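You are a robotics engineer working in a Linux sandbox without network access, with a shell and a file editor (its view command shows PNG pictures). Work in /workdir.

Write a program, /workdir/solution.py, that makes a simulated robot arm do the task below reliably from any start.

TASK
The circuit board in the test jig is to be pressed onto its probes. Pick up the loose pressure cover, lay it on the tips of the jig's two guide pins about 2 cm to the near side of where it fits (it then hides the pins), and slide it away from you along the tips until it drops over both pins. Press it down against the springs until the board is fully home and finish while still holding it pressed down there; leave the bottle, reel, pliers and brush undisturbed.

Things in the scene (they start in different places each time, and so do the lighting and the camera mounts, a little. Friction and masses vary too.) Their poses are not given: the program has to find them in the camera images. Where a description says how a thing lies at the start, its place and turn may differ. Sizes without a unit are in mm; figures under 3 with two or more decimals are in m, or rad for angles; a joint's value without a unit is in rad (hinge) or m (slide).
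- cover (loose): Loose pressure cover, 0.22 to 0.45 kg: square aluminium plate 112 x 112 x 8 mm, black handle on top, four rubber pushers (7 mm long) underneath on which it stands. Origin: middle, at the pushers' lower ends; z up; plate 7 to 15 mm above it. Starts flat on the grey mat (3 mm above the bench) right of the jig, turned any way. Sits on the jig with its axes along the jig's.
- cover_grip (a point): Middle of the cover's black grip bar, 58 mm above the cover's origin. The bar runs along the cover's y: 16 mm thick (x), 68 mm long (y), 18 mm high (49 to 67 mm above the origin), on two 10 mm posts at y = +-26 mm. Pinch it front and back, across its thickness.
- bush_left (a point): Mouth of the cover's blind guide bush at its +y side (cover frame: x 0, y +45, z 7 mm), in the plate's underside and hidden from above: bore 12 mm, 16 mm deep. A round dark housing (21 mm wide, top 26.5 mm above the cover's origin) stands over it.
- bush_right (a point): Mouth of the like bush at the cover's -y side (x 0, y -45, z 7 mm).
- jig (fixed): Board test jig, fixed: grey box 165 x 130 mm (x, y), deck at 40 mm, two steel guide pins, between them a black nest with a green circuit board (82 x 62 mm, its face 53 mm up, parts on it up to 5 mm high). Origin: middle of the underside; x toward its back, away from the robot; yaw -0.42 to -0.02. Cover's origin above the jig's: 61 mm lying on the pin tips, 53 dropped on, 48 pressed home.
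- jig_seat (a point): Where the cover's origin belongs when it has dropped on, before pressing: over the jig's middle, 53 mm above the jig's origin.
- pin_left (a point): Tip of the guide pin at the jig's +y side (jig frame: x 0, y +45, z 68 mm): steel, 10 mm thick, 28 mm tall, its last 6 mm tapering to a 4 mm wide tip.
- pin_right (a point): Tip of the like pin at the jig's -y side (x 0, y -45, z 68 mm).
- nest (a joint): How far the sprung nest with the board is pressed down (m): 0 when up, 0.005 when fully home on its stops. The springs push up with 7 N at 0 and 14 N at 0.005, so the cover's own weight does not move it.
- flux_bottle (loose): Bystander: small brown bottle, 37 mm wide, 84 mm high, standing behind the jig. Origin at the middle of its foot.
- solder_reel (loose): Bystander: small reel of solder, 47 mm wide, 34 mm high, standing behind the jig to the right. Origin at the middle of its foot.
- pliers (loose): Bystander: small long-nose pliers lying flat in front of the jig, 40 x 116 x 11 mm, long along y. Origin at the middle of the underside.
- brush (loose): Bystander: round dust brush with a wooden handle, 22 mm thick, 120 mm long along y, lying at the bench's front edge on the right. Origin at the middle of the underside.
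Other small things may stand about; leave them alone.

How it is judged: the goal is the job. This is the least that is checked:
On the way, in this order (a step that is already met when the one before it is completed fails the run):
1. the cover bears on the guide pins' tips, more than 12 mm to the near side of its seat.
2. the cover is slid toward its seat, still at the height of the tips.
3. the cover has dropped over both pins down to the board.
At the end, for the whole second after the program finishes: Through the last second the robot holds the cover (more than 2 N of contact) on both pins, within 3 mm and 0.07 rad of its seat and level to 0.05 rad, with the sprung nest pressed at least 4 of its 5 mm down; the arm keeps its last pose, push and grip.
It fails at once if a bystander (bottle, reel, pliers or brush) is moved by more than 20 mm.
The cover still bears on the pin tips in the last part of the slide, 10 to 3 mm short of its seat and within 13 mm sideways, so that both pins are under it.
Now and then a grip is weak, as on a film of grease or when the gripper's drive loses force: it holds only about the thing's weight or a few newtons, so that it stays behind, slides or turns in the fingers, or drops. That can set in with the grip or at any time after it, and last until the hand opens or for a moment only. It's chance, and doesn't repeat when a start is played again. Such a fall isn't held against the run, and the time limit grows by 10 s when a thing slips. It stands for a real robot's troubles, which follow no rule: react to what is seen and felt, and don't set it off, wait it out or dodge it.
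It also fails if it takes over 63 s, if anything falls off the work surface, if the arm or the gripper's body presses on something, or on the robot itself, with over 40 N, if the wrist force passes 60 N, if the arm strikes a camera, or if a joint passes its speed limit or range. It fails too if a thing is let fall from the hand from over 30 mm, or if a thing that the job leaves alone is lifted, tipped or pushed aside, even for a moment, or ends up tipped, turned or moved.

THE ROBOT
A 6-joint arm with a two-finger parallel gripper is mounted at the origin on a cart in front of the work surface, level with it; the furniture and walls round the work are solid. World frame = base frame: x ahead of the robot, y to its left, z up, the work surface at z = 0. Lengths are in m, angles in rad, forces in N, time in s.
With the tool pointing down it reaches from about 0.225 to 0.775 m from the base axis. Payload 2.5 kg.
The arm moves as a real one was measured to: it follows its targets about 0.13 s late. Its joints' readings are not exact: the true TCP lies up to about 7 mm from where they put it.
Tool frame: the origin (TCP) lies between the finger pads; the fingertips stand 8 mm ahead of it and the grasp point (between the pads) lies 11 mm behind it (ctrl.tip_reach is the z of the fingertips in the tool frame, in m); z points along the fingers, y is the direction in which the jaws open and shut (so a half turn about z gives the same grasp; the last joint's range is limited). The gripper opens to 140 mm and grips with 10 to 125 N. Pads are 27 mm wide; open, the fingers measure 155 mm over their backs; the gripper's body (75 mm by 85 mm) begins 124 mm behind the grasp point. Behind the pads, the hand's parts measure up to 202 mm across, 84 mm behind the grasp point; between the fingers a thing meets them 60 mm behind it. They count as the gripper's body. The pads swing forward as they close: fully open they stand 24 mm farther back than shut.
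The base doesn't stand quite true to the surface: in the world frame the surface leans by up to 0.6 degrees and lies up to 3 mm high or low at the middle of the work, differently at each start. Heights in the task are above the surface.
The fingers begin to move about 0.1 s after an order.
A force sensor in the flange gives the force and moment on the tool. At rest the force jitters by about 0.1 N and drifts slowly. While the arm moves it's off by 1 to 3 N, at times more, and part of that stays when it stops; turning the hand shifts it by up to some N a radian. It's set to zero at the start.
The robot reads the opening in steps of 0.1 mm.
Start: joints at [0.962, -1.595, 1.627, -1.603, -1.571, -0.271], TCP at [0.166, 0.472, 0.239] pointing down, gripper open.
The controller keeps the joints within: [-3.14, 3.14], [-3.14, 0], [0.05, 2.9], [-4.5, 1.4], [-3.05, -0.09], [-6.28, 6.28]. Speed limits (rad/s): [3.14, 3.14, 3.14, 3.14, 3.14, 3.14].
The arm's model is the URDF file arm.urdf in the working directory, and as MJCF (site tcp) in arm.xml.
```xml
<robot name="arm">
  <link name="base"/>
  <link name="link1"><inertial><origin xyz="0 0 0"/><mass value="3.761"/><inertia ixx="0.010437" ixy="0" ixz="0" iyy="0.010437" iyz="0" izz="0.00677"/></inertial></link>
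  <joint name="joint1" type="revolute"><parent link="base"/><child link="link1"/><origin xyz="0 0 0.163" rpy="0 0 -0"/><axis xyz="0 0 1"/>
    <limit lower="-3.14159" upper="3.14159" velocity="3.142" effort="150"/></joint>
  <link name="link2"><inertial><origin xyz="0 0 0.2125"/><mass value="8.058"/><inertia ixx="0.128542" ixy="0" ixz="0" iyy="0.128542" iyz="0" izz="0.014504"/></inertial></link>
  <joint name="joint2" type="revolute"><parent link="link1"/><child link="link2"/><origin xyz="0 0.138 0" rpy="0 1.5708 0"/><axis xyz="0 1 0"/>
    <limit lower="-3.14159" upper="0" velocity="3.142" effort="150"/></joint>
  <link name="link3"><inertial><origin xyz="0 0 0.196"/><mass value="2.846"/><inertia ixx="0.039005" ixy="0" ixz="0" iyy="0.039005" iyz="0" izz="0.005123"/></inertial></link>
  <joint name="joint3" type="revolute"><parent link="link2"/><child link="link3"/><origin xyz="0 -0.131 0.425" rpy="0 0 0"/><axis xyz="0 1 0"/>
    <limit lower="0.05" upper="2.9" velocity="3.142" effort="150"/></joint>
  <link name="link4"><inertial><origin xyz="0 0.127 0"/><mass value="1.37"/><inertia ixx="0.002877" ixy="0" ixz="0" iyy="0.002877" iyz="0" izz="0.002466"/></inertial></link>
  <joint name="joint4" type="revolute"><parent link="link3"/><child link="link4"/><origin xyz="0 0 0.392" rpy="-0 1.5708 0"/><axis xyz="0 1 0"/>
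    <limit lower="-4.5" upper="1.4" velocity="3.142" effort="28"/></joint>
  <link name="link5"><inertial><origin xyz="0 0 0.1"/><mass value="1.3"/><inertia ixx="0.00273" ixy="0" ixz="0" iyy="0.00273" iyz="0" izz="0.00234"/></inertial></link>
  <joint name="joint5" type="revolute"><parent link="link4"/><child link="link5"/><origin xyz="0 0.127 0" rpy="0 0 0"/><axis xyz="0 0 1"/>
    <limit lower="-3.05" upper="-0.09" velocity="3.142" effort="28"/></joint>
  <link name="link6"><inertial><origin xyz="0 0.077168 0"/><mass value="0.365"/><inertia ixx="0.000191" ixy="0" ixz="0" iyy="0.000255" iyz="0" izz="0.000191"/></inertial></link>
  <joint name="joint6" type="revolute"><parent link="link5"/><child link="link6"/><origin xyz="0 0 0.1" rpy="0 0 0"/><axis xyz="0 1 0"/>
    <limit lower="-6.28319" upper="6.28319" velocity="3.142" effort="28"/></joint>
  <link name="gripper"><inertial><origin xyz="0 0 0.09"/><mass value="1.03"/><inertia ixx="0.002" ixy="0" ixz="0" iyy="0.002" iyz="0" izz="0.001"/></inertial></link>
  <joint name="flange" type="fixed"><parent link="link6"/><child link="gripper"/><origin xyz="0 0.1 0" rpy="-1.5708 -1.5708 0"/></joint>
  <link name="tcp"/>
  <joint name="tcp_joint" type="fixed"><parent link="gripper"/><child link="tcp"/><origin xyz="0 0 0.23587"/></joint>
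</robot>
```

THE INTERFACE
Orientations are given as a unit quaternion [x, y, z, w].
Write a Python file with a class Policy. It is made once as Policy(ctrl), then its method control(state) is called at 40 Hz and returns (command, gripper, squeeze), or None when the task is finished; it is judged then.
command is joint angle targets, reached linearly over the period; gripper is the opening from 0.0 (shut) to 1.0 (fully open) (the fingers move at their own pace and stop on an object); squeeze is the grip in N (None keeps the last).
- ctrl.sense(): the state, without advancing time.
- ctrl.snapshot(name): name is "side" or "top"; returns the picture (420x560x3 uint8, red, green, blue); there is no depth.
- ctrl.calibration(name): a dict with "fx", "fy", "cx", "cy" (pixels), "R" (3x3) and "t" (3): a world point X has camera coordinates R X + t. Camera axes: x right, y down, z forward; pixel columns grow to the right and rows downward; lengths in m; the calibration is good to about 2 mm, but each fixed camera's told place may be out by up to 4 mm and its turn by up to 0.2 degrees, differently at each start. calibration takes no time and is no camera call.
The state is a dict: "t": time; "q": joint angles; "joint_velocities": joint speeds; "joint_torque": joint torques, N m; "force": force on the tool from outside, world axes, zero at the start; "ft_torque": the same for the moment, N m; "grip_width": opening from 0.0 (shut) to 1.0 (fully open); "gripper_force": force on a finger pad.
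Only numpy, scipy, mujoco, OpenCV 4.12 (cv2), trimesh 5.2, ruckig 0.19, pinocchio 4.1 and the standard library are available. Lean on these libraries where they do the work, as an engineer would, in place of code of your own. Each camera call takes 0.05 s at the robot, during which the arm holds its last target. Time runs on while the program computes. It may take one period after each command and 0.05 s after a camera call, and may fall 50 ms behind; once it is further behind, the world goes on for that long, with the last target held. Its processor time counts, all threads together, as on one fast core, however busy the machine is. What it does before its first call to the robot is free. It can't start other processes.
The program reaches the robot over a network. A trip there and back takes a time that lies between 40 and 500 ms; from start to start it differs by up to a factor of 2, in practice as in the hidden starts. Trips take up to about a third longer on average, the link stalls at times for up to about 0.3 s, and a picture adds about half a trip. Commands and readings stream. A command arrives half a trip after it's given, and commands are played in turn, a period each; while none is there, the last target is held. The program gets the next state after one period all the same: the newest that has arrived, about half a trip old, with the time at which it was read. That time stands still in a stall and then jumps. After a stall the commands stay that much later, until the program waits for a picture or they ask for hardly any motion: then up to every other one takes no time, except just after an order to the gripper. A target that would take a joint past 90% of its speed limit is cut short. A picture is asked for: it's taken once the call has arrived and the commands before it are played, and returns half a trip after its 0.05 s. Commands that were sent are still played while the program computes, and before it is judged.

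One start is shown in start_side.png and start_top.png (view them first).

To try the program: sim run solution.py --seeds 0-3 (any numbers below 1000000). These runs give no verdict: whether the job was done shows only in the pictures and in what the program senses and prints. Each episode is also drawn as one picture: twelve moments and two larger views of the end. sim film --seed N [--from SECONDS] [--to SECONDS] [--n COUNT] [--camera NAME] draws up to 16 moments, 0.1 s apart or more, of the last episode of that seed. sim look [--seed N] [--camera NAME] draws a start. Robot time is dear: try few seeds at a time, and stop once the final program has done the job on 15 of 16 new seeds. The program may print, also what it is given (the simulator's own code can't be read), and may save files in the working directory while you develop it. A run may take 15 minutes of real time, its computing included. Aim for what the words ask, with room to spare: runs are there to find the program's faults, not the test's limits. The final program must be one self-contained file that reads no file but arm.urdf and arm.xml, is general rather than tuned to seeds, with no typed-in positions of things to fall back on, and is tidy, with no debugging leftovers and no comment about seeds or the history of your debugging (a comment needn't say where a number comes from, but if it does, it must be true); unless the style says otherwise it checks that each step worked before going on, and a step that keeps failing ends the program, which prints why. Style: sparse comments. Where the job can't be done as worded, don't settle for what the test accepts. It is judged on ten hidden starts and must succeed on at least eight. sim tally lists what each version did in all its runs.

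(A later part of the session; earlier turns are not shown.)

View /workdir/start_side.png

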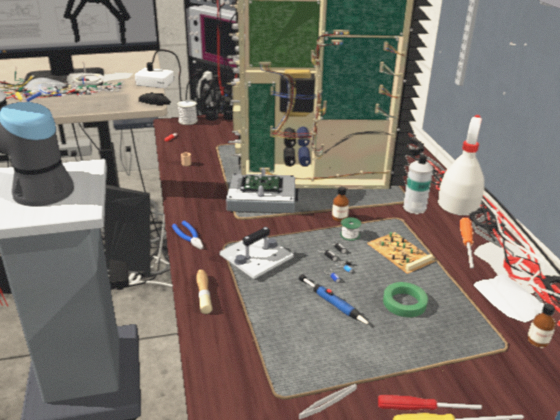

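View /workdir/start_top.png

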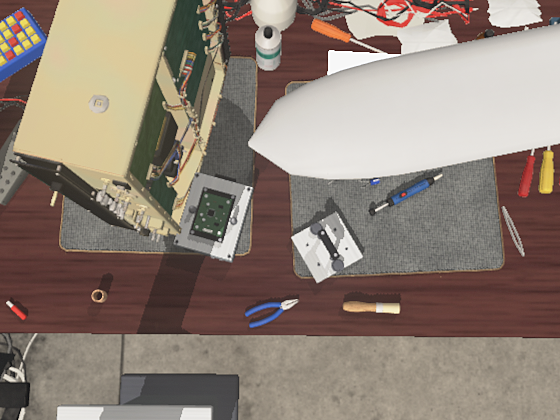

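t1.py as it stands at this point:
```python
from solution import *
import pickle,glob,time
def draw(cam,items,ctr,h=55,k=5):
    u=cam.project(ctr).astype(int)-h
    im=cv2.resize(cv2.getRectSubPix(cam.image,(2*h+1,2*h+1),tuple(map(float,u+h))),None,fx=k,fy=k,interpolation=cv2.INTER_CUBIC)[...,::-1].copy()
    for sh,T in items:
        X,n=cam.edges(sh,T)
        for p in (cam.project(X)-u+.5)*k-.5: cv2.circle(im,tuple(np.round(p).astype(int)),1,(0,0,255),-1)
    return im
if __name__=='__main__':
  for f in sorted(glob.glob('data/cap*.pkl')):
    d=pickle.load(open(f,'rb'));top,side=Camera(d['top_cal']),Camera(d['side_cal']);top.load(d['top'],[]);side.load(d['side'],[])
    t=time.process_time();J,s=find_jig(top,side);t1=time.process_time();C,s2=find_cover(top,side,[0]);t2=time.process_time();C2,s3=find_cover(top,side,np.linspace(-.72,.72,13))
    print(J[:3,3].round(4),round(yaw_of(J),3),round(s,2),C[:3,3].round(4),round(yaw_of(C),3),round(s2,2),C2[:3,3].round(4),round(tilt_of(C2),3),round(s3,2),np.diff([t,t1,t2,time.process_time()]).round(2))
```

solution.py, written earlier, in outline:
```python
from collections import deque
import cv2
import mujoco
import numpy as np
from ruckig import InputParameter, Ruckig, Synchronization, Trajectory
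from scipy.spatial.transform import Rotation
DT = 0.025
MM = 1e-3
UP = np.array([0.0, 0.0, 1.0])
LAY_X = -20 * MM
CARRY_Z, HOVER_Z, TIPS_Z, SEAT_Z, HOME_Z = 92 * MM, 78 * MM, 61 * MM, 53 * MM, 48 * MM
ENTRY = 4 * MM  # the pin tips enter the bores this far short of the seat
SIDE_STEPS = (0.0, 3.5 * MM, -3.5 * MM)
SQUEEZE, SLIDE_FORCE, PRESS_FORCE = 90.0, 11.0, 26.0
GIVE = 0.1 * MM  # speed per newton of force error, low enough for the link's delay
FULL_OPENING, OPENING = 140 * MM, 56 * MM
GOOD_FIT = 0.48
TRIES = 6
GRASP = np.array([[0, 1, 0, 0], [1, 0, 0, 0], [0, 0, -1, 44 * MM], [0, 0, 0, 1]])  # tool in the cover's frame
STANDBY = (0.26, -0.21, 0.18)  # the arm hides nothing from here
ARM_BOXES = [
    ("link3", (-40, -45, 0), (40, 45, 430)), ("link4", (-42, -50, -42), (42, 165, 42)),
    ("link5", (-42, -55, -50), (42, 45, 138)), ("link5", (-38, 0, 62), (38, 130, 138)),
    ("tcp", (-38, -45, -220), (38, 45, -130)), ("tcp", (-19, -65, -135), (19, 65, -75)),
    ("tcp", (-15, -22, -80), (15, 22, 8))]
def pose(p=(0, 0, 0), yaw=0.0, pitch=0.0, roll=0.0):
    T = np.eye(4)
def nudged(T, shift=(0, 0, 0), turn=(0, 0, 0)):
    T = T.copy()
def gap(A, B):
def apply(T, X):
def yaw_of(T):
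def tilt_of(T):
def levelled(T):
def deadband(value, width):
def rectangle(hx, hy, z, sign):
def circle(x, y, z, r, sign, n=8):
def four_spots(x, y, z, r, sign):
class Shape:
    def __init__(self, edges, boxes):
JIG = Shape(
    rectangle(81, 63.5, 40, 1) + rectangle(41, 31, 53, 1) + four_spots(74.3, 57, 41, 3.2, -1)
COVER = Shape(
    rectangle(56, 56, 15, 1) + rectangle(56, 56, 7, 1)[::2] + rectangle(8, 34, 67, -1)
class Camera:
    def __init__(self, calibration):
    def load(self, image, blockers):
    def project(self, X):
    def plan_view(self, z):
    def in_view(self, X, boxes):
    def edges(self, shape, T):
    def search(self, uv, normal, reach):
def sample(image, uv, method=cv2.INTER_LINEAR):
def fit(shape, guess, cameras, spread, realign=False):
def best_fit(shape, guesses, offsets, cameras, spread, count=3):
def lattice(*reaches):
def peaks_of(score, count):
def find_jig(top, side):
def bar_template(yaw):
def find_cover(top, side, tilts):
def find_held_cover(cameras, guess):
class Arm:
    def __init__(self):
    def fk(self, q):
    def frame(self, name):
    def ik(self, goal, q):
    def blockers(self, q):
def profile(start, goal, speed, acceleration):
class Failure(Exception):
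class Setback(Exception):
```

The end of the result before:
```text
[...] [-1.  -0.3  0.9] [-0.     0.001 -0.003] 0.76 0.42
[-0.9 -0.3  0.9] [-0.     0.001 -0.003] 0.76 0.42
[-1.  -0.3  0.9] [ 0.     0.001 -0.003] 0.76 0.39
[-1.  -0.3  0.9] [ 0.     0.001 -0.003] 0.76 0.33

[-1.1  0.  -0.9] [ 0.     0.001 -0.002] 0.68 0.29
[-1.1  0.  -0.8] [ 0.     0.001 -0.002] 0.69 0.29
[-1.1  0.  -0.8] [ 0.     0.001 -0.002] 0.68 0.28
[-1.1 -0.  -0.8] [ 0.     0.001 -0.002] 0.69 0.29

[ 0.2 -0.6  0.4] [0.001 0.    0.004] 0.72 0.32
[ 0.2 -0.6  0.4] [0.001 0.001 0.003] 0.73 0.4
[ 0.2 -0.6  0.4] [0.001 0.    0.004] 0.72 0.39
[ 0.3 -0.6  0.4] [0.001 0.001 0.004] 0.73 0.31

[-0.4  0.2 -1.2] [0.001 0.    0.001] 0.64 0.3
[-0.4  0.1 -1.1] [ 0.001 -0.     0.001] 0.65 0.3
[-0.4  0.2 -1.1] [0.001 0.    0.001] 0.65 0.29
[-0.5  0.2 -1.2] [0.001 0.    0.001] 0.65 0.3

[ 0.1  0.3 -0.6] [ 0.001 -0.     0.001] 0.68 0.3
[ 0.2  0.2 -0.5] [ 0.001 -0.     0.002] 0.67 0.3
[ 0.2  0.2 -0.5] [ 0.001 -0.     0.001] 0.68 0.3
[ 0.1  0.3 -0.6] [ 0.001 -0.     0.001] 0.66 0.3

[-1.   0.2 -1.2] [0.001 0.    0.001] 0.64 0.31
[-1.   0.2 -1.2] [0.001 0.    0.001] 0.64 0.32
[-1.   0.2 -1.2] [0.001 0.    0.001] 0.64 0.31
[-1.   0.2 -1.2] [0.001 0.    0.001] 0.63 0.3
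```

```bash
cd /workdir; cat > wrap.py <<'E'

import pickle, sys
_P=Policy
class Policy(_P):
    def __init__(s,c):
        s.log=[];s.pics=[];s.name=f"data/r_{abs(c.calibration('top')['t'][0]):.4f}.pkl";super().__init__(c);print(s.name)
    def look(s):
        super().look();s.pics.append((s.state['t'],s.q.copy(),s.state['q'],s.held,s.cameras[0].image,s.cameras[1].image))
    def dump(s):
        pickle.dump(dict(log=s.log,pics=s.pics,jig=s.jig,cams=[{k:c.__dict__[k] for k in('R','t','focal','centre','eye')} for c in s.cameras]),open(s.name,'wb'))
    def control(s,st):
        r=super().control(st)
        g=s.steps;tag=[]
        while g is not None and g.gi_frame is not None: tag.append(g.gi_code.co_name);g=g.gi_yieldfrom
        s.log.append(('/'.join(tag[1:3]),s.q.copy(),dict(s.state),s.held,s.tare))
        if r is None or len(s.log)%200==0:s.dump()
        return r
E
cat > lg.py <<'E'
from solution import *
import pickle,sys
d=pickle.load(open(sys.argv[1],'rb'));arm=Arm();J=d['jig'];Ji=np.linalg.inv(J);n=int(sys.argv[2]);pat=sys.argv[3].split(',')
np.set_printoptions(suppress=True,linewidth=200)
for i,(tag,q,st,h,tare) in enumerate(d['log']):
    if i%n or not any(tag.startswith(p) for p in pat):continue
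    h=np.linalg.inv(GRASP) if h is None else h
    w=(np.r_[st['force'],st['ft_torque']]-tare).reshape(2,3)@J[:3,:3]
    print(tag,f"{st['t']:.2f}",((Ji@arm.fk(q)@h)[:3,3]*1e3).round(1),((Ji@arm.fk(st['q'])@h)[:3,3]*1e3).round(1),w[0].round(1),w[1].round(2),round(st['grip_width']*140,1),round(st['gripper_force']))
E
cat solution.py wrap.py > dev.py; sim run dev.py --seeds 0-3
```

```text
seed 0: ran (58.96 s, 6.97 s of it while the program computed)
  peaks (forces smoothed over 0.04 s; joint_speed as a share of its limit): {'wrist_N': 5.42, 'joint_speed': 0.51}
  printed:
    data/r_0.2793.pkl
      0.5 s: jig at [ 0.499 -0.247  0.002], yaw -0.64, fit 0.98
      0.5 s: cover at [ 0.481 -0.416  0.005], tilt 0.01, fit 0.77
      9.3 s: the cover is not seen in the hand (fit 0.45)
     12.6 s: cover at [ 0.477 -0.234  0.053], tilt 0.00, fit 0.32
     12.6 s: cover at [ 0.487 -0.242  0.06 ], tilt 0.17, fit 0.63
     19.2 s: the cover is not seen in the hand (fit 0.45)
     22.6 s: cover at [ 0.478 -0.233  0.053], tilt 0.00, fit 0.34
     22.6 s: cover at [ 0.488 -0.241  0.06 ], tilt 0.17, fit 0.62
     29.0 s: the cover is not seen in the hand (fit 0.44)
     32.4 s: cover at [ 0.477 -0.233  0.053], tilt 0.00, fit 0.33
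     32.4 s: cover at [ 0.488 -0.242  0.06 ], tilt 0.17, fit 0.62
     38.6 s: the cover is not seen in the hand (fit 0.44)
     41.9 s: cover at [ 0.477 -0.233  0.053], tilt 0.00, fit 0.33
     41.9 s: cover at [ 0.488 -0.241  0.06 ], tilt 0.17, fit 0.61
     48.1 s: the cover is not seen in the hand (fit 0.45)
     51.4 s: cover at [ 0.477 -0.234  0.054], tilt 0.00, fit 0.34
     51.4 s: cover at [ 0.487 -0.242  0.06 ], tilt 0.17, fit 0.64
     57.5 s: the cover is not seen in the hand (fit 0.44)
     57.5 s: giving up: 6 tries failed, the last because the cover is not seen in the hand (fit 0.44)
seed 1: ran (37.1 s, 0.82 s of it while the program computed)
  peaks (forces smoothed over 0.04 s; joint_speed as a share of its limit): {'wrist_N': 19.09, 'joint_speed': 0.51}
  printed:
    data/r_0.2870.pkl
      0.4 s: jig at [ 0.567 -0.162 -0.003], yaw -0.26, fit 0.94
      0.4 s: cover at [ 0.485 -0.486  0.   ], tilt 0.00, fit 0.83
      6.8 s: the cover slipped out of the fingers
     10.3 s: cover at [ 0.485 -0.486  0.   ], tilt 0.00, fit 0.86
     17.9 s: cover over the jig at [-22.9  -0.1  73. ] mm
     21.8 s: cover on the tips at [-20.4   0.4  60.1] mm, 7 N
     26.3 s: pins enter at -4.1 mm
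     35.6 s: cover pressed at [-0.1  0.8 47.5] mm, 24 N
     35.6 s: the board is home
seed 2: ran (28.23 s, 0.43 s of it while the program computed)
  peaks (forces smoothed over 0.04 s; joint_speed as a share of its limit): {'wrist_N': 21.1, 'joint_speed': 0.51}
  printed:
    data/r_0.2738.pkl
      0.5 s: jig at [ 0.493 -0.146  0.001], yaw -0.60, fit 0.97
      0.5 s: cover at [ 0.518 -0.398  0.002], tilt 0.00, fit 0.67
      9.6 s: cover over the jig at [-21.1  -0.2  78.7] mm
     13.2 s: cover on the tips at [-20.   -0.   61.9] mm, 8 N
     17.7 s: pins enter at -4.2 mm
     26.8 s: cover pressed at [-0.   0.3 48.9] mm, 24 N
     26.8 s: the board is home
seed 3: stopped at 63.00 s: out of time (63.0 s, 4.61 s of it while the program computed)
  peaks (forces smoothed over 0.04 s; joint_speed as a share of its limit): {'wrist_N': 24.88, 'joint_speed': 0.51}
  printed:
    data/r_0.2813.pkl
      0.5 s: jig at [ 0.472 -0.185 -0.002], yaw -0.40, fit 0.97
      0.5 s: cover at [ 0.515 -0.395  0.001], tilt 0.01, fit 0.74
      9.6 s: cover over the jig at [-20.4  -1.7  76.2] mm
     14.1 s: cover on the tips at [-19.8   0.4  59.5] mm, 7 N
     18.5 s: pins enter at -4.8 mm
     27.2 s: the cover is not seen in the hand (fit 0.45)
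     30.6 s: cover at [ 0.471 -0.183  0.049], tilt 0.01, fit 0.58
     30.6 s: cover at [ 0.472 -0.183  0.05 ], tilt 0.02, fit 0.60
     39.4 s: the cover is not seen in the hand (fit 0.40)
     42.8 s: cover at [ 0.471 -0.184  0.049], tilt 0.01, fit 0.58
     42.8 s: cover at [ 0.472 -0.183  0.05 ], tilt 0.02, fit 0.59
     51.4 s: the cover is not seen in the hand (fit 0.46)
     54.8 s: cover at [ 0.471 -0.184  0.049], tilt 0.01, fit 0.57
     54.8 s: cover at [ 0.472 -0.184  0.05 ], tilt 0.02, fit 0.59
     60.2 s: the fingers slide down the bar
     61.1 s: the cover is not seen in the hand (fit 0.46)
seed 0 drawn, picture: /workdir/pics/film_16_0.png
seed 1 drawn, picture: /workdir/pics/film_16_1.png
seed 2 drawn, picture: /workdir/pics/film_16_2.png
seed 3 drawn, picture: /workdir/pics/film_16_3.png
4 run
```

```bash
cd /workdir; cat > t4.py <<'E'
from solution import *
from t1 import draw
import pickle,sys
arm=Arm();o=[]
def cams_of(d):
    cs=[]
    for k in d['cams']:
        c=Camera.__new__(Camera);c.__dict__.update(k);cs.append(c)
    return cs
if __name__=='__main__':
  for a in sys.argv[1:]:
    f,i=a.split(':');d=pickle.load(open(f'data/r_{f}.pkl','rb'));cams=cams_of(d);t,q,qm,h,A,B=d['pics'][int(i)]
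    b=arm.blockers(q);cams[0].load(A,b);cams[1].load(B,b)
    T,s=find_held_cover(cams,arm.fk(qm)@h) if h is not None else find_cover(*cams,np.linspace(-.72,.72,13))
    print(a,t,(np.linalg.inv(d['jig'])@T)[:3,3].round(4),tilt_of(T),s,[round(fit(COVER,T,[c],[1e-5]*6)[1],2) for c in cams])
    o.append(np.vstack([draw(c,it,T[:3,3]+[0,0,.02],42,4) for c in cams for it in([],[(COVER,T)])]))
  cv2.imwrite('pics/R.png',np.hstack(o))
E
python t4.py 0.2793:1 0.2793:2 0.2813:1 0.2813:3 0.2813:4; python lg.py data/r_0.2738.pkl 10 lay,slide,press;python lg.py data/r_0.2813.pkl 10 lay,slide,press | head -90
```

View /workdir/pics/R.png

```text
0.2793:1 9.2667 [-0.0146 -0.0127  0.0844] 0.0018998248828995528 0.44543412 [np.float32(0.33), np.float32(0.48)]
0.2793:2 12.5583 [-0.0122 -0.0029  0.0576] 0.17072888042909157 0.62829435 [np.float32(0.66), np.float32(0.59)]
0.2813:1 9.575 [-0.0204 -0.0017  0.0762] 0.0025775545857723613 0.5847792 [np.float32(0.62), np.float32(0.56)]
0.2813:3 27.2333 [-0.001   0.0013  0.0458] 0.0034741711721945037 0.45027587 [np.float32(0.51), np.float32(0.41)]
0.2813:4 30.625 [-0.0009  0.0018  0.0519] 0.024380307355414396 0.6003233 [np.float32(0.59), np.float32(0.61)]
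lay/move_cover 9.62 [-20.8  -0.2  78.9] [-21.1  -0.2  78.7] [-0.1  0.2 -0.1] [0.   0.   0.01] 13.1 88
lay/move_cover 9.94 [-20.   -0.   78.4] [-21.1  -0.2  78.7] [ 0.  -0.2  0.1] [-0.    0.01  0.  ] 13.1 88
lay/move_cover 10.18 [-20.   -0.   68.4] [-20.3  -0.   78.3] [-0.2  0.3 -0. ] [ 0.01 -0.    0.  ] 13.1 88
lay/creep 10.43 [-20.    0.   64.9] [-20.2  -0.   72. ] [-0.4 -0.2  0.3] [0.   0.01 0.01] 13.1 88
lay/creep 10.68 [-20.    0.   64.4] [-20.3  -0.   65.1] [-0.2  1.   0.3] [-0.   -0.02  0.02] 13.1 88
lay/creep 10.93 [-20.    0.   63.9] [-20.2  -0.   64.3] [-0.1  0.1  0.2] [-0.    0.01  0.01] 13.1 88
lay/creep 11.18 [-20.    0.   63.4] [-20.2  -0.   63.8] [0.1 0.2 0.4] [0.01 0.   0.01] 13.1 88
lay/creep 11.43 [-20.    0.   62.9] [-20.2  -0.   63.3] [-0.4 -0.2  0.8] [ 0.02 -0.02  0.01] 13.1 88
lay/creep 11.68 [-20.    0.   62.4] [-20.2  -0.   62.8] [-0.4 -0.5  0.5] [ 0.01 -0.   -0.  ] 13.1 88
lay/creep 11.93 [-20.    0.   61.9] [-20.2  -0.   62.3] [ 0.1 -0.   0.9] [-0.   -0.01  0.01] 13.1 88
lay/creep 12.18 [-20.    0.   61.4] [-20.2  -0.   61.8] [-0.   0.3  0.8] [-0.01  0.01  0.02] 13.1 88
lay/wait 12.43 [-20.    0.   61.1] [-20.    0.   61.5] [-0.9 -0.3  5.5] [0.03 0.27 0.01] 13.1 88
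slide/creep 13.36 [-19.9  -0.1  60.6] [-20.  -0.  61.] [-1.9 -0.4  9.3] [-0.01  0.55  0.01] 13.1 89
slide/creep 13.61 [-18.9  -0.1  60.6] [-19.9  -0.   61. ] [-1.8 -0.3  8.8] [0.01 0.53 0.  ] 13.1 89
slide/creep 13.86 [-17.9  -0.1  60.5] [-19.  -0.  61.] [-1.5 -0.1  8.9] [-0.    0.58  0.01] 13.1 89
slide/creep 14.12 [-16.9  -0.1  60.5] [-18.  -0.  61.] [-2.5  0.3  9.3] [0.01 0.63 0.  ] 13.1 89
slide/creep 14.36 [-15.9  -0.1  60.5] [-17.   -0.   60.9] [-2.7  0.3 10.3] [0.03 0.66 0.01] 13.1 89
slide/creep 14.59 [-14.9  -0.1  60.4] [-16.  -0.  61.] [-3.1  0.7 10.7] [0.01 0.7  0.02] 13.1 89
slide/creep 14.86 [-13.9  -0.1  60.4] [-15.    0.   60.9] [-3.4  0.3 10.7] [0.03 0.73 0.  ] 13.1 89
slide/creep 15.11 [-12.9  -0.1  60.4] [-13.9  -0.   60.9] [-4.1  0.3 10.9] [0.02 0.74 0.  ] 13.1 89
slide/creep 15.36 [-11.9  -0.1  60.4] [-13.   -0.   60.9] [-3.8  0.5 11.4] [0.02 0.76 0.  ] 13.1 89
slide/creep 15.60 [-10.9  -0.1  60.4] [-12.  -0.  61.] [-4.   0.2 11.8] [0.02 0.78 0.  ] 13.1 89
slide/creep 15.87 [-9.9 -0.1 60.5] [-10.9  -0.   61. ] [-4.2  0.7 11.5] [0.02 0.78 0.01] 13.1 89
slide/creep 16.10 [-8.9 -0.1 60.5] [-10.   0.  61.] [-4.   0.3 11.8] [0.02 0.78 0.01] 13.1 89
slide/creep 16.36 [-7.9 -0.1 60.5] [-9. -0. 61.] [-3.3  0.3 11.2] [0.02 0.81 0.  ] 13.1 89
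slide/creep 16.61 [-6.9 -0.1 60.5] [-8. -0. 61.] [-3.6  0.5 11. ] [0.02 0.8  0.  ] 13.1 89
slide/creep 16.79 [-5.9 -0.1 60.5] [-7.2 -0.  61. ] [-2.9 -0.1 10.6] [ 0.02  0.81 -0.01] 13.1 89
slide/creep 17.11 [-5.2 -0.1 60.5] [-6.3  0.  60.9] [-3.  -0.1  9.7] [ 0.01  0.76 -0.01] 13.1 89
slide/creep 17.35 [-4.2 -0.1 60.4] [-5.6 -0.  60.9] [-3.   0.3  8.7] [ 0.02  0.67 -0.  ] 13.1 89
slide/creep 17.61 [-3.2 -0.1 60.3] [-4.6 -0.1 60.6] [-0.1 -0.1  3.1] [-0.12 -0.22 -0.05] 13.1 88
slide/move 17.85 [-1.9 -0.1 60.3] [-3.9 -0.1 60.3] [-0.3 -0.1  0.5] [-0.01 -0.17  0.03] 13.1 88
press/creep 18.11 [-0.1 -0.1 60.2] [-2.9 -0.1 60. ] [-1.1  0.3  0.3] [0.01 0.01 0.01] 13.1 88
press/creep 18.34 [-0.1 -0.1 59.6] [-0.9 -0.1 60. ] [-0.6  0.8  0.3] [ 0.   -0.04  0.01] 13.1 88
press/creep 18.61 [-0.1 -0.1 58.9] [-0.3 -0.1 59.5] [-1.4  0.3  0.3] [ 0.01 -0.01  0.01] 13.1 88
press/creep 18.84 [-0.1 -0.1 58.3] [-0.3 -0.1 58.9] [-0.9  0.7  0.3] [ 0.   -0.01  0.02] 13.1 88
press/creep 18.97 [-0.1 -0.1 57.8] [-0.3 -0.1 58.6] [-1.4  0.9  0.3] [-0.   -0.01  0.02] 13.1 88
press/creep 19.33 [-0.1 -0.1 57.2] [-0.3 -0.1 57.9] [-1.2  0.6  0.3] [-0.01 -0.01  0.02] 13.1 88
press/creep 19.61 [-0.1 -0.1 56.6] [-0.3 -0.1 57.4] [-1.3  0.4  0.2] [-0.   -0.01  0.01] 13.1 88
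press/creep 19.87 [-0.1 -0.1 56. ] [-0.3 -0.1 56.7] [-1.2  0.4  0.1] [-0.   -0.01  0.02] 13.1 88
press/creep 20.11 [-0.1 -0.1 55.3] [-0.3 -0.1 56.1] [-1.   0.2 -0.4] [ 0. -0. -0.] 13.1 88
press/creep 20.36 [-0.1 -0.1 54.6] [-0.3 -0.1 55.5] [-1.  -0.  -0.1] [0.   0.01 0.  ] 13.1 88
press/creep 20.61 [-0.1 -0.1 54. ] [-0.3 -0.1 54.8] [-0.7  0.3 -0.1] [0.01 0.   0.02] 13.1 88
press/creep 20.86 [-0.1 -0.1 53.3] [-0.3 -0.1 54.2] [-0.6 -0.3 -0.3] [ 0.   -0.01  0.  ] 13.1 88
press/creep 21.11 [-0.1 -0.1 52.7] [-0.3 -0.1 53.5] [-0.9  0.7 -0. ] [ 0.01 -0.    0.  ] 13.1 88
press/creep 21.36 [-0.1 -0.1 52.1] [-0.2 -0.1 53.2] [-3.2 -0.3  6.6] [-0.12  0.77  0.03] 13.1 88
press/creep 21.59 [-0.2 -0.1 51.6] [-0.2 -0.1 52.6] [-3.1 -0.5  7.3] [-0.14  0.89  0.02] 13.1 89
press/creep 21.85 [-0.2 -0.1 51.2] [-0.2 -0.1 52. ] [-2.9 -0.7  8.2] [-0.12  0.91  0.02] 13.1 89
press/creep 22.11 [-0.2 -0.1 50.7] [-0.2 -0.1 51.5] [-2.8 -0.6  8.7] [-0.13  0.91  0.02] 13.1 89
press/creep 22.37 [-0.2 -0.1 50.3] [-0.2 -0.1 51.1] [-2.8 -0.5  9.5] [-0.12  0.95  0.02] 13.1 89
press/creep 22.60 [-0.3 -0.1 49.9] [-0.1 -0.1 50.8] [-2.8 -1.2  9.5] [-0.12  0.98  0.  ] 13.1 89
press/creep 22.86 [-0.3 -0.1 49.5] [-0.1 -0.1 50.4] [-3.1 -0.8 10.5] [-0.12  1.    0.02] 13.1 89
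press/creep 23.11 [-0.4 -0.1 49.1] [-0.2 -0.1 50. ] [-3.  -1.2 11.3] [-0.12  0.99  0.01] 13.1 89
press/creep 23.34 [-0.4 -0.1 48.8] [-0.1 -0.1 49.7] [-3.3 -0.7 11.9] [-0.12  0.99  0.01] 13.1 89
press/creep 23.61 [-0.4 -0.1 48.4] [-0.1 -0.1 49.4] [-3.4 -0.7 12.3] [-0.12  0.99  0.01] 13.1 89
press/creep 23.87 [-0.5 -0.1 48.1] [-0.1 -0.1 49.1] [-3.1 -1.  13.1] [-0.1   0.97  0.01] 13.1 89
press/creep 24.09 [-0.5 -0.1 47.8] [-0.2 -0.  48.8] [-3.4 -0.5 13.5] [-0.11  0.95  0.02] 13.1 89
press/creep 24.34 [-0.6 -0.1 47.5] [-0.2 -0.  48.5] [-2.9 -0.7 13.9] [-0.1   0.93  0.01] 13.1 89
press/creep 24.61 [-0.6 -0.1 47.2] [-0.2 -0.  48.2] [-2.7 -0.6 14.1] [-0.1   0.92  0.02] 13.1 89
press/creep 24.85 [-0.6 -0.1 46.9] [-0.1 -0.  48.1] [-4.1 -1.1 18. ] [-0.16  1.37  0.02] 13.1 90
press/creep 25.06 [-0.7 -0.1 46.8] [-0.1 -0.  48. ] [-4.9 -1.1 21. ] [-0.21  1.77  0.01] 13.1 90
press/creep 25.35 [-0.8 -0.1 46.7] [-0. -0. 48.] [-5.6 -1.2 22.8] [-0.24  1.96  0.01] 13.1 90
press/creep 25.61 [-0.9 -0.1 46.6] [-0. -0. 48.] [-5.7 -1.2 24.2] [-0.23  1.97  0.01] 13.1 90
press/wait 25.86 [-1.  -0.1 46.6] [-0.1 -0.  47.9] [-5.  -1.1 24.3] [-0.21  1.85  0.02] 13.1 90
lay/move_cover 9.79 [-20.   -0.1  76.2] [-20.4  -1.7  76.2] [ 0. -0. -0.] [-0.    0.02  0.01] 13.1 88
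lay/move_cover 10.04 [-20.   -0.   73.2] [-20.4  -1.   76. ] [-0.3  0.4  0. ] [0.   0.01 0.  ] 13.1 88
lay/move_cover 10.31 [-20.   0.  65.] [-20.2   0.   74.9] [-0.3 -0.8  0.3] [-0.    0.01  0.  ] 13.1 88
lay/creep 10.56 [-20.    0.   64.6] [-20.4   0.1  66.4] [-0.3  0.6 -0.3] [0.01 0.02 0.  ] 13.1 88
lay/creep 10.80 [-20.    0.   64.1] [-20.3   0.1  64.4] [0.  0.  0.1] [0. 0. 0.] 13.1 88
lay/creep 11.05 [-20.    0.   63.6] [-20.3   0.1  63.9] [0.  0.1 0.4] [ 0.01  0.01 -0.  ] 13.1 88
lay/creep 11.31 [-20.    0.   63.1] [-20.3   0.1  63.5] [ 0.1 -0.  -0.1] [0.   0.01 0.  ] 13.1 88
lay/creep 11.56 [-20.    0.   62.6] [-20.3   0.1  62.9] [-0.3 -0.1 -0.4] [ 0.    0.02 -0.  ] 13.1 88
lay/creep 11.81 [-20.    0.   62.1] [-20.3   0.1  62.4] [-0.6 -0.1 -0.4] [0.   0.02 0.  ] 13.1 88
lay/creep 12.05 [-20.    0.   61.6] [-20.3   0.1  62. ] [-0.3 -0.1 -0.3] [0.   0.01 0.01] 13.1 88
lay/creep 12.29 [-20.    0.   61.1] [-20.3   0.1  61.5] [-0.1  0.2 -0.2] [ 0. -0. -0.] 13.1 88
lay/creep 12.56 [-20.    0.   60.6] [-20.3   0.1  60.9] [-0.2  0.1  0.1] [0.   0.02 0.01] 13.1 88
lay/creep 12.81 [-20.    0.   60.1] [-20.3   0.1  60.4] [-0.5 -0.   0.2] [-0.    0.01  0.01] 13.1 88
lay/creep 13.06 [-20.    0.   59.6] [-20.2   0.1  60.1] [-0.9  0.3  2.6] [-0.01  0.12  0.  ] 13.1 88
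lay/wait 13.31 [-20.    0.   59.4] [-20.   -0.   59.8] [-1.6  0.9  5.9] [-0.01  0.25 -0.02] 13.1 88
slide/creep 14.30 [-19.3   0.4  60.7] [-19.8   0.4  61. ] [-1.7  1.1  7.8] [ 0.01  0.4  -0.05] 13.1 89
slide/creep 14.56 [-18.3   0.4  60.6] [-19.4   0.3  61. ] [-1.9  0.5  7.1] [-0.23  0.34 -0.03] 13.1 89
slide/creep 14.80 [-17.3   0.4  60.5] [-18.4   0.2  61. ] [-1.6 -0.1  7.6] [-0.34  0.14  0.01] 13.1 89
slide/creep 14.93 [-16.6   0.4  60.5] [-17.9   0.2  60.9] [-1.8 -0.2  8.4] [-0.34  0.22  0.01] 13.1 89
slide/creep 15.28 [-15.9   0.4  60.4] [-17.    0.2  60.9] [-1.8 -0.5  9.3] [-0.34  0.34  0.  ] 13.1 89
slide/creep 15.54 [-14.9   0.4  60.4] [-16.4   0.2  60.9] [-1.5 -0.4  9.7] [-0.34  0.41 -0.01] 13.1 89
slide/creep 15.81 [-13.9   0.4  60.4] [-15.4   0.2  60.9] [-1.1 -0.1 10.8] [-0.34  0.44 -0.01] 13.1 89
slide/creep 16.03 [-12.9   0.4  60.4] [-14.5   0.2  60.9] [-1.8 -0.4 10.9] [-0.34  0.49 -0.  ] 13.1 89
slide/creep 16.29 [-11.9   0.4  60.4] [-13.5   0.1  60.9] [-2.1 -0.4 11.6] [-0.34  0.54  0.  ] 13.1 89
slide/creep 16.56 [-10.9   0.4  60.4] [-12.4   0.1  60.9] [-2.5 -0.5 11.2] [-0.34  0.56  0.  ] 13.1 89
slide/creep 16.81 [-9.9  0.4 60.4] [-11.4   0.1  60.9] [-2.7 -0.7 10.8] [-0.35  0.58 -0.  ] 13.1 89
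slide/creep 17.06 [-8.9  0.4 60.4] [-10.4   0.2  60.9] [-2.5  0.1 11.2] [-0.34  0.57  0.01] 13.1 89
slide/creep 17.31 [-7.9  0.4 60.4] [-9.4  0.2 60.9] [-2.1  0.6 11.4] [-0.33  0.58 -0.  ] 13.1 89
slide/creep 17.56 [-6.9  0.4 60.4] [-8.4  0.1 60.9] [-2.6  0.3 11.2] [-0.34  0.6  -0.  ] 13.1 89
slide/creep 17.81 [-5.9  0.4 60.4] [-7.5  0.2 60.9] [-2.2  0.5 11.1] [-0.33  0.59 -0.  ] 13.1 89
slide/creep 18.05 [-4.9  0.4 60.4] [-6.5  0.2 60.8] [-2.2 -0.2 10.1] [-0.34  0.6  -0.01] 13.1 89
slide/creep 18.31 [-3.9  0.4 60.4] [-5.6  0.2 60.7] [-0.7 -0.1  8.3] [-0.27  0.43 -0.01] 13.1 89
slide/move 18.54 [-3.   0.4 60.3] [-4.8  0.4 60.4] [ 1.9 -0.2  1.4] [ 0.   -0.56  0.07] 13.1 88
slide/move 18.79 [-0.6  0.4 60.3] [-4.   0.4 60.1] [0.2 0.4 0. ] [-0.02 -0.08  0.01] 13.1 88
press/creep 19.06 [-0.4  0.4 59.9] [-2.6  0.5 60. ] [ 0.  -0.2  0.1] [0.01 0.02 0.02] 13.1 88
press/creep 19.28 [-0.4  0.4 59.2] [-0.9  0.4 59.9] [-0.5 -0.5  0.5] [0.   0.   0.01] 13.1 88
press/creep 19.54 [-0.4  0.4 58.6] [-0.7  0.5 59.3] [-0.2 -0.3  0.3] [0.01 0.02 0.  ] 13.1 88
press/creep 19.80 [-0.4  0.4 57.9] [-0.7  0.5 58.6] [-0.2 -0.3  0.3] [0.01 0.02 0.01] 13.1 88
press/creep 20.05 [-0.4  0.4 57.3] [-0.7  0.5 58. ] [-0.3  0.3  0.8] [0.02 0.02 0.01] 13.1 88
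press/creep 20.31 [-0.4  0.4 56.7] [-0.7  0.5 57.3] [-0.8 -0.3  0.7] [-0.    0.02  0.01] 13.1 88
press/creep 20.55 [-0.4  0.4 56. ] [-0.7  0.5 56.7] [-0.5  0.   0.3] [0.01 0.01 0.01] 13.1 88
press/creep 20.80 [-0.4  0.4 55.4] [-0.7  0.5 56.1] [-0.6  0.   0.4] [-0.    0.02  0.01] 13.1 88
press/creep 21.04 [-0.4  0.4 54.7] [-0.7  0.5 55.5] [-0.3  0.3  0.1] [0.   0.02 0.01] 13.1 88
press/creep 21.31 [-0.4  0.4 54.1] [-0.7  0.5 54.8] [-0.1 -0.   0.7] [0.01 0.01 0.01] 13.1 88
press/creep 21.56 [-0.4  0.4 53.4] [-0.7  0.5 54.1] [-0.1  0.   0.6] [0.01 0.02 0.  ] 13.1 88
press/creep 21.80 [-0.4  0.4 52.9] [-0.6  0.5 53.7] [-1.7  0.6  5.3] [ 0.19  0.57 -0.01] 13.1 88
press/creep 22.05 [-0.4  0.4 52.4] [-0.6  0.5 53.2] [-2.6  1.2  7. ] [ 0.26  0.83 -0.03] 13.1 89
press/creep 22.31 [-0.5  0.4 51.9] [-0.6  0.5 52.6] [-3.   1.6  8.1] [ 0.3   0.92 -0.03] 13.1 89
press/creep 22.56 [-0.5  0.4 51.5] [-0.6  0.5 52.2] [-3.2  1.3  8.8] [ 0.3   0.95 -0.04] 13.1 89
press/creep 22.80 [-0.6  0.4 51. ] [-0.6  0.5 51.8] [-3.1  1.4  9.2] [ 0.32  0.97 -0.02] 13.1 89
press/creep 23.05 [-0.6  0.4 50.6] [-0.6  0.5 51.4] [-2.9  1.5  9.5] [ 0.33  0.97 -0.04] 13.1 89
press/creep 23.31 [-0.6  0.4 50.2] [-0.6  0.5 51. ] [-3.  2. 10.] [ 0.34  0.98 -0.04] 13.1 89
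press/creep 23.55 [-0.7  0.4 49.8] [-0.6  0.5 50.6] [-2.8  2.1 10.3] [ 0.35  0.99 -0.03] 13.1 89
press/creep 23.79 [-0.7  0.4 49.4] [-0.6  0.5 50.3] [-3.6  2.  10.7] [ 0.35  1.01 -0.02] 13.1 89
press/creep 24.05 [-0.8  0.4 49.1] [-0.6  0.5 49.9] [-3.3  2.  11.6] [ 0.35  1.01 -0.03] 13.1 89
press/creep 24.31 [-0.8  0.4 48.7] [-0.6  0.5 49.5] [-3.9  1.9 11.6] [ 0.36  1.02 -0.02] 13.1 89
press/creep 24.56 [-0.9  0.5 48.4] [-0.7  0.5 49.2] [-3.8  2.2 12.2] [ 0.36  1.01 -0.03] 13.1 89
press/creep 24.80 [-0.9  0.5 48. ] [-0.7  0.5 48.9] [-3.8  1.7 12.4] [ 0.36  0.98 -0.03] 13.1 89
press/creep 25.04 [-1.   0.5 47.7] [-0.7  0.5 48.6] [-4.1  2.4 12.9] [ 0.35  0.96 -0.03] 13.1 89
press/creep 25.30 [-1.   0.5 47.4] [-0.7  0.5 48.3] [-4.   2.2 13.2] [ 0.35  0.93 -0.02] 13.1 89
press/creep 25.56 [-1.1  0.5 47.1] [-0.7  0.5 48.1] [-4.8  2.1 15.9] [ 0.37  1.25 -0.02] 13.1 90
press/creep 25.81 [-1.2  0.5 46.8] [-0.7  0.5 48. ] [-6.4  2.4 19.9] [ 0.45  1.77 -0.09] 13.1 90
press/creep 26.04 [-1.3  0.5 46.7] [-0.7  0.5 47.9] [-7.1  2.3 22.4] [ 0.5   2.03 -0.08] 13.1 90
press/creep 26.30 [-1.5  0.6 46.7] [-0.7  0.5 47.9] [-7.2  2.4 23.5] [ 0.5   2.01 -0.08] 13.1 91
press/wait 26.52 [-1.6  0.6 46.6] [-0.7  0.5 47.9] [-6.7  2.3 23.7] [ 0.48  1.85 -0.08] 13.1 91
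press/creep 34.73 [-0.   0.  52.9] [ 0.1 -0.1 53.1] [-1.9  0.1  2.5] [-0.03  0.29  0.01] 13.1 89
press/creep 34.97 [-0.   0.  52.4] [ 0.1 -0.1 53.1] [-1.8  0.3  2.8] [-0.04  0.29 -0.  ] 13.1 89
press/creep 35.23 [-0.   0.  51.8] [ 0.1 -0.1 52.7] [-1.9  0.1  3.7] [-0.03  0.35 -0.  ] 13.1 89
press/creep 35.48 [-0.   0.  51.2] [ 0.1 -0.1 52.2] [-2.3 -0.1  4.7] [-0.01  0.43  0.01] 13.1 89
press/creep 35.72 [-0.1  0.  50.7] [ 0.1 -0.1 51.7] [-2.  -0.1  5.6] [0.01 0.49 0.  ] 13.1 89
press/creep 35.97 [-0.1  0.  50.2] [ 0.1 -0.1 51.2] [-2.5 -0.3  5.7] [0.01 0.53 0.  ] 13.1 89
press/creep 36.23 [-0.1  0.  49.7] [ 0.1 -0.1 50.7] [-3.1 -0.2  6.3] [0.02 0.59 0.01] 13.1 90
press/creep 36.48 [-0.1  0.  49.2] [ 0.1 -0.1 50.3] [-3.3  0.1  7.2] [0.02 0.64 0.01] 13.1 90
press/creep 36.73 [-0.2  0.  48.8] [ 0.1 -0.1 49.8] [-3.3 -0.   7.6] [0.02 0.66 0.01] 13.1 90
press/creep 36.94 [-0.2  0.  48.3] [ 0.1 -0.1 49.5] [-3.  -0.2  8.1] [0.03 0.68 0.01] 13.1 90
press/creep 37.23 [-0.3  0.  47.9] [ 0.1 -0.1 49. ] [-3.2  0.3  8.7] [ 0.06  0.67 -0.03] 13.1 90
press/creep 37.47 [-0.3  0.  47.5] [ 0.1 -0.1 48.6] [-2.6  0.2  9.7] [ 0.06  0.67 -0.02] 13.1 90
press/creep 37.73 [-0.3  0.  47.1] [ 0.1 -0.1 48.2] [-4.   0.2 12.5] [ 0.12  1.01 -0.02] 13.1 90
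press/creep 37.97 [-0.4  0.  46.8] [ 0.2 -0.2 48.2] [-6.   0.4 17.8] [ 0.21  1.71 -0.02] 13.1 91
press/creep 38.23 [-0.5  0.  46.6] [ 0.3 -0.2 48.1] [-7.3  0.4 22. ] [ 0.3   2.18 -0.01] 13.1 91
press/creep 38.48 [-0.7  0.  46.5] [ 0.3 -0.2 48. ] [-7.2  0.6 23.8] [ 0.34  2.25 -0.02] 13.1 92
press/wait 38.71 [-0.8  0.  46.5] [ 0.3 -0.2 48. ] [-6.7  0.4 24.1] [ 0.37  2.1  -0.03] 13.1 92
press/creep 46.90 [-0.   0.  52.5] [ 0.1 -0.1 53.1] [-0.8 -0.4  2.6] [-0.03  0.2   0.01] 13.2 89
press/creep 47.15 [-0.  0. 52.] [ 0.1 -0.1 52.9] [-0.7 -0.2  2.7] [-0.02  0.24 -0.01] 13.2 89
press/creep 47.38 [-0.   0.  51.4] [ 0.1 -0.1 52.4] [-1.3 -0.4  3.5] [-0.01  0.32  0.01] 13.2 89
press/creep 47.65 [-0.   0.  50.8] [ 0.1 -0.1 51.9] [-1.5 -0.8  4.2] [-0.01  0.4  -0.01] 13.2 89
press/creep 47.90 [-0.   0.  50.3] [ 0.2 -0.1 51.3] [-1.8  0.1  5.4] [ 0.03  0.49 -0.01] 13.2 89
press/creep 48.14 [-0.   0.  49.8] [ 0.2 -0.1 50.8] [-2.2  0.1  5.8] [ 0.05  0.58 -0.  ] 13.2 89
press/creep 48.40 [-0.   0.  49.3] [ 0.2 -0.1 50.3] [-2.5  0.6  6.4] [ 0.07  0.66 -0.01] 13.2 89
press/creep 48.65 [-0.1  0.  48.8] [ 0.2 -0.1 49.8] [-3.   0.5  7.3] [0.08 0.72 0.01] 13.2 90
```

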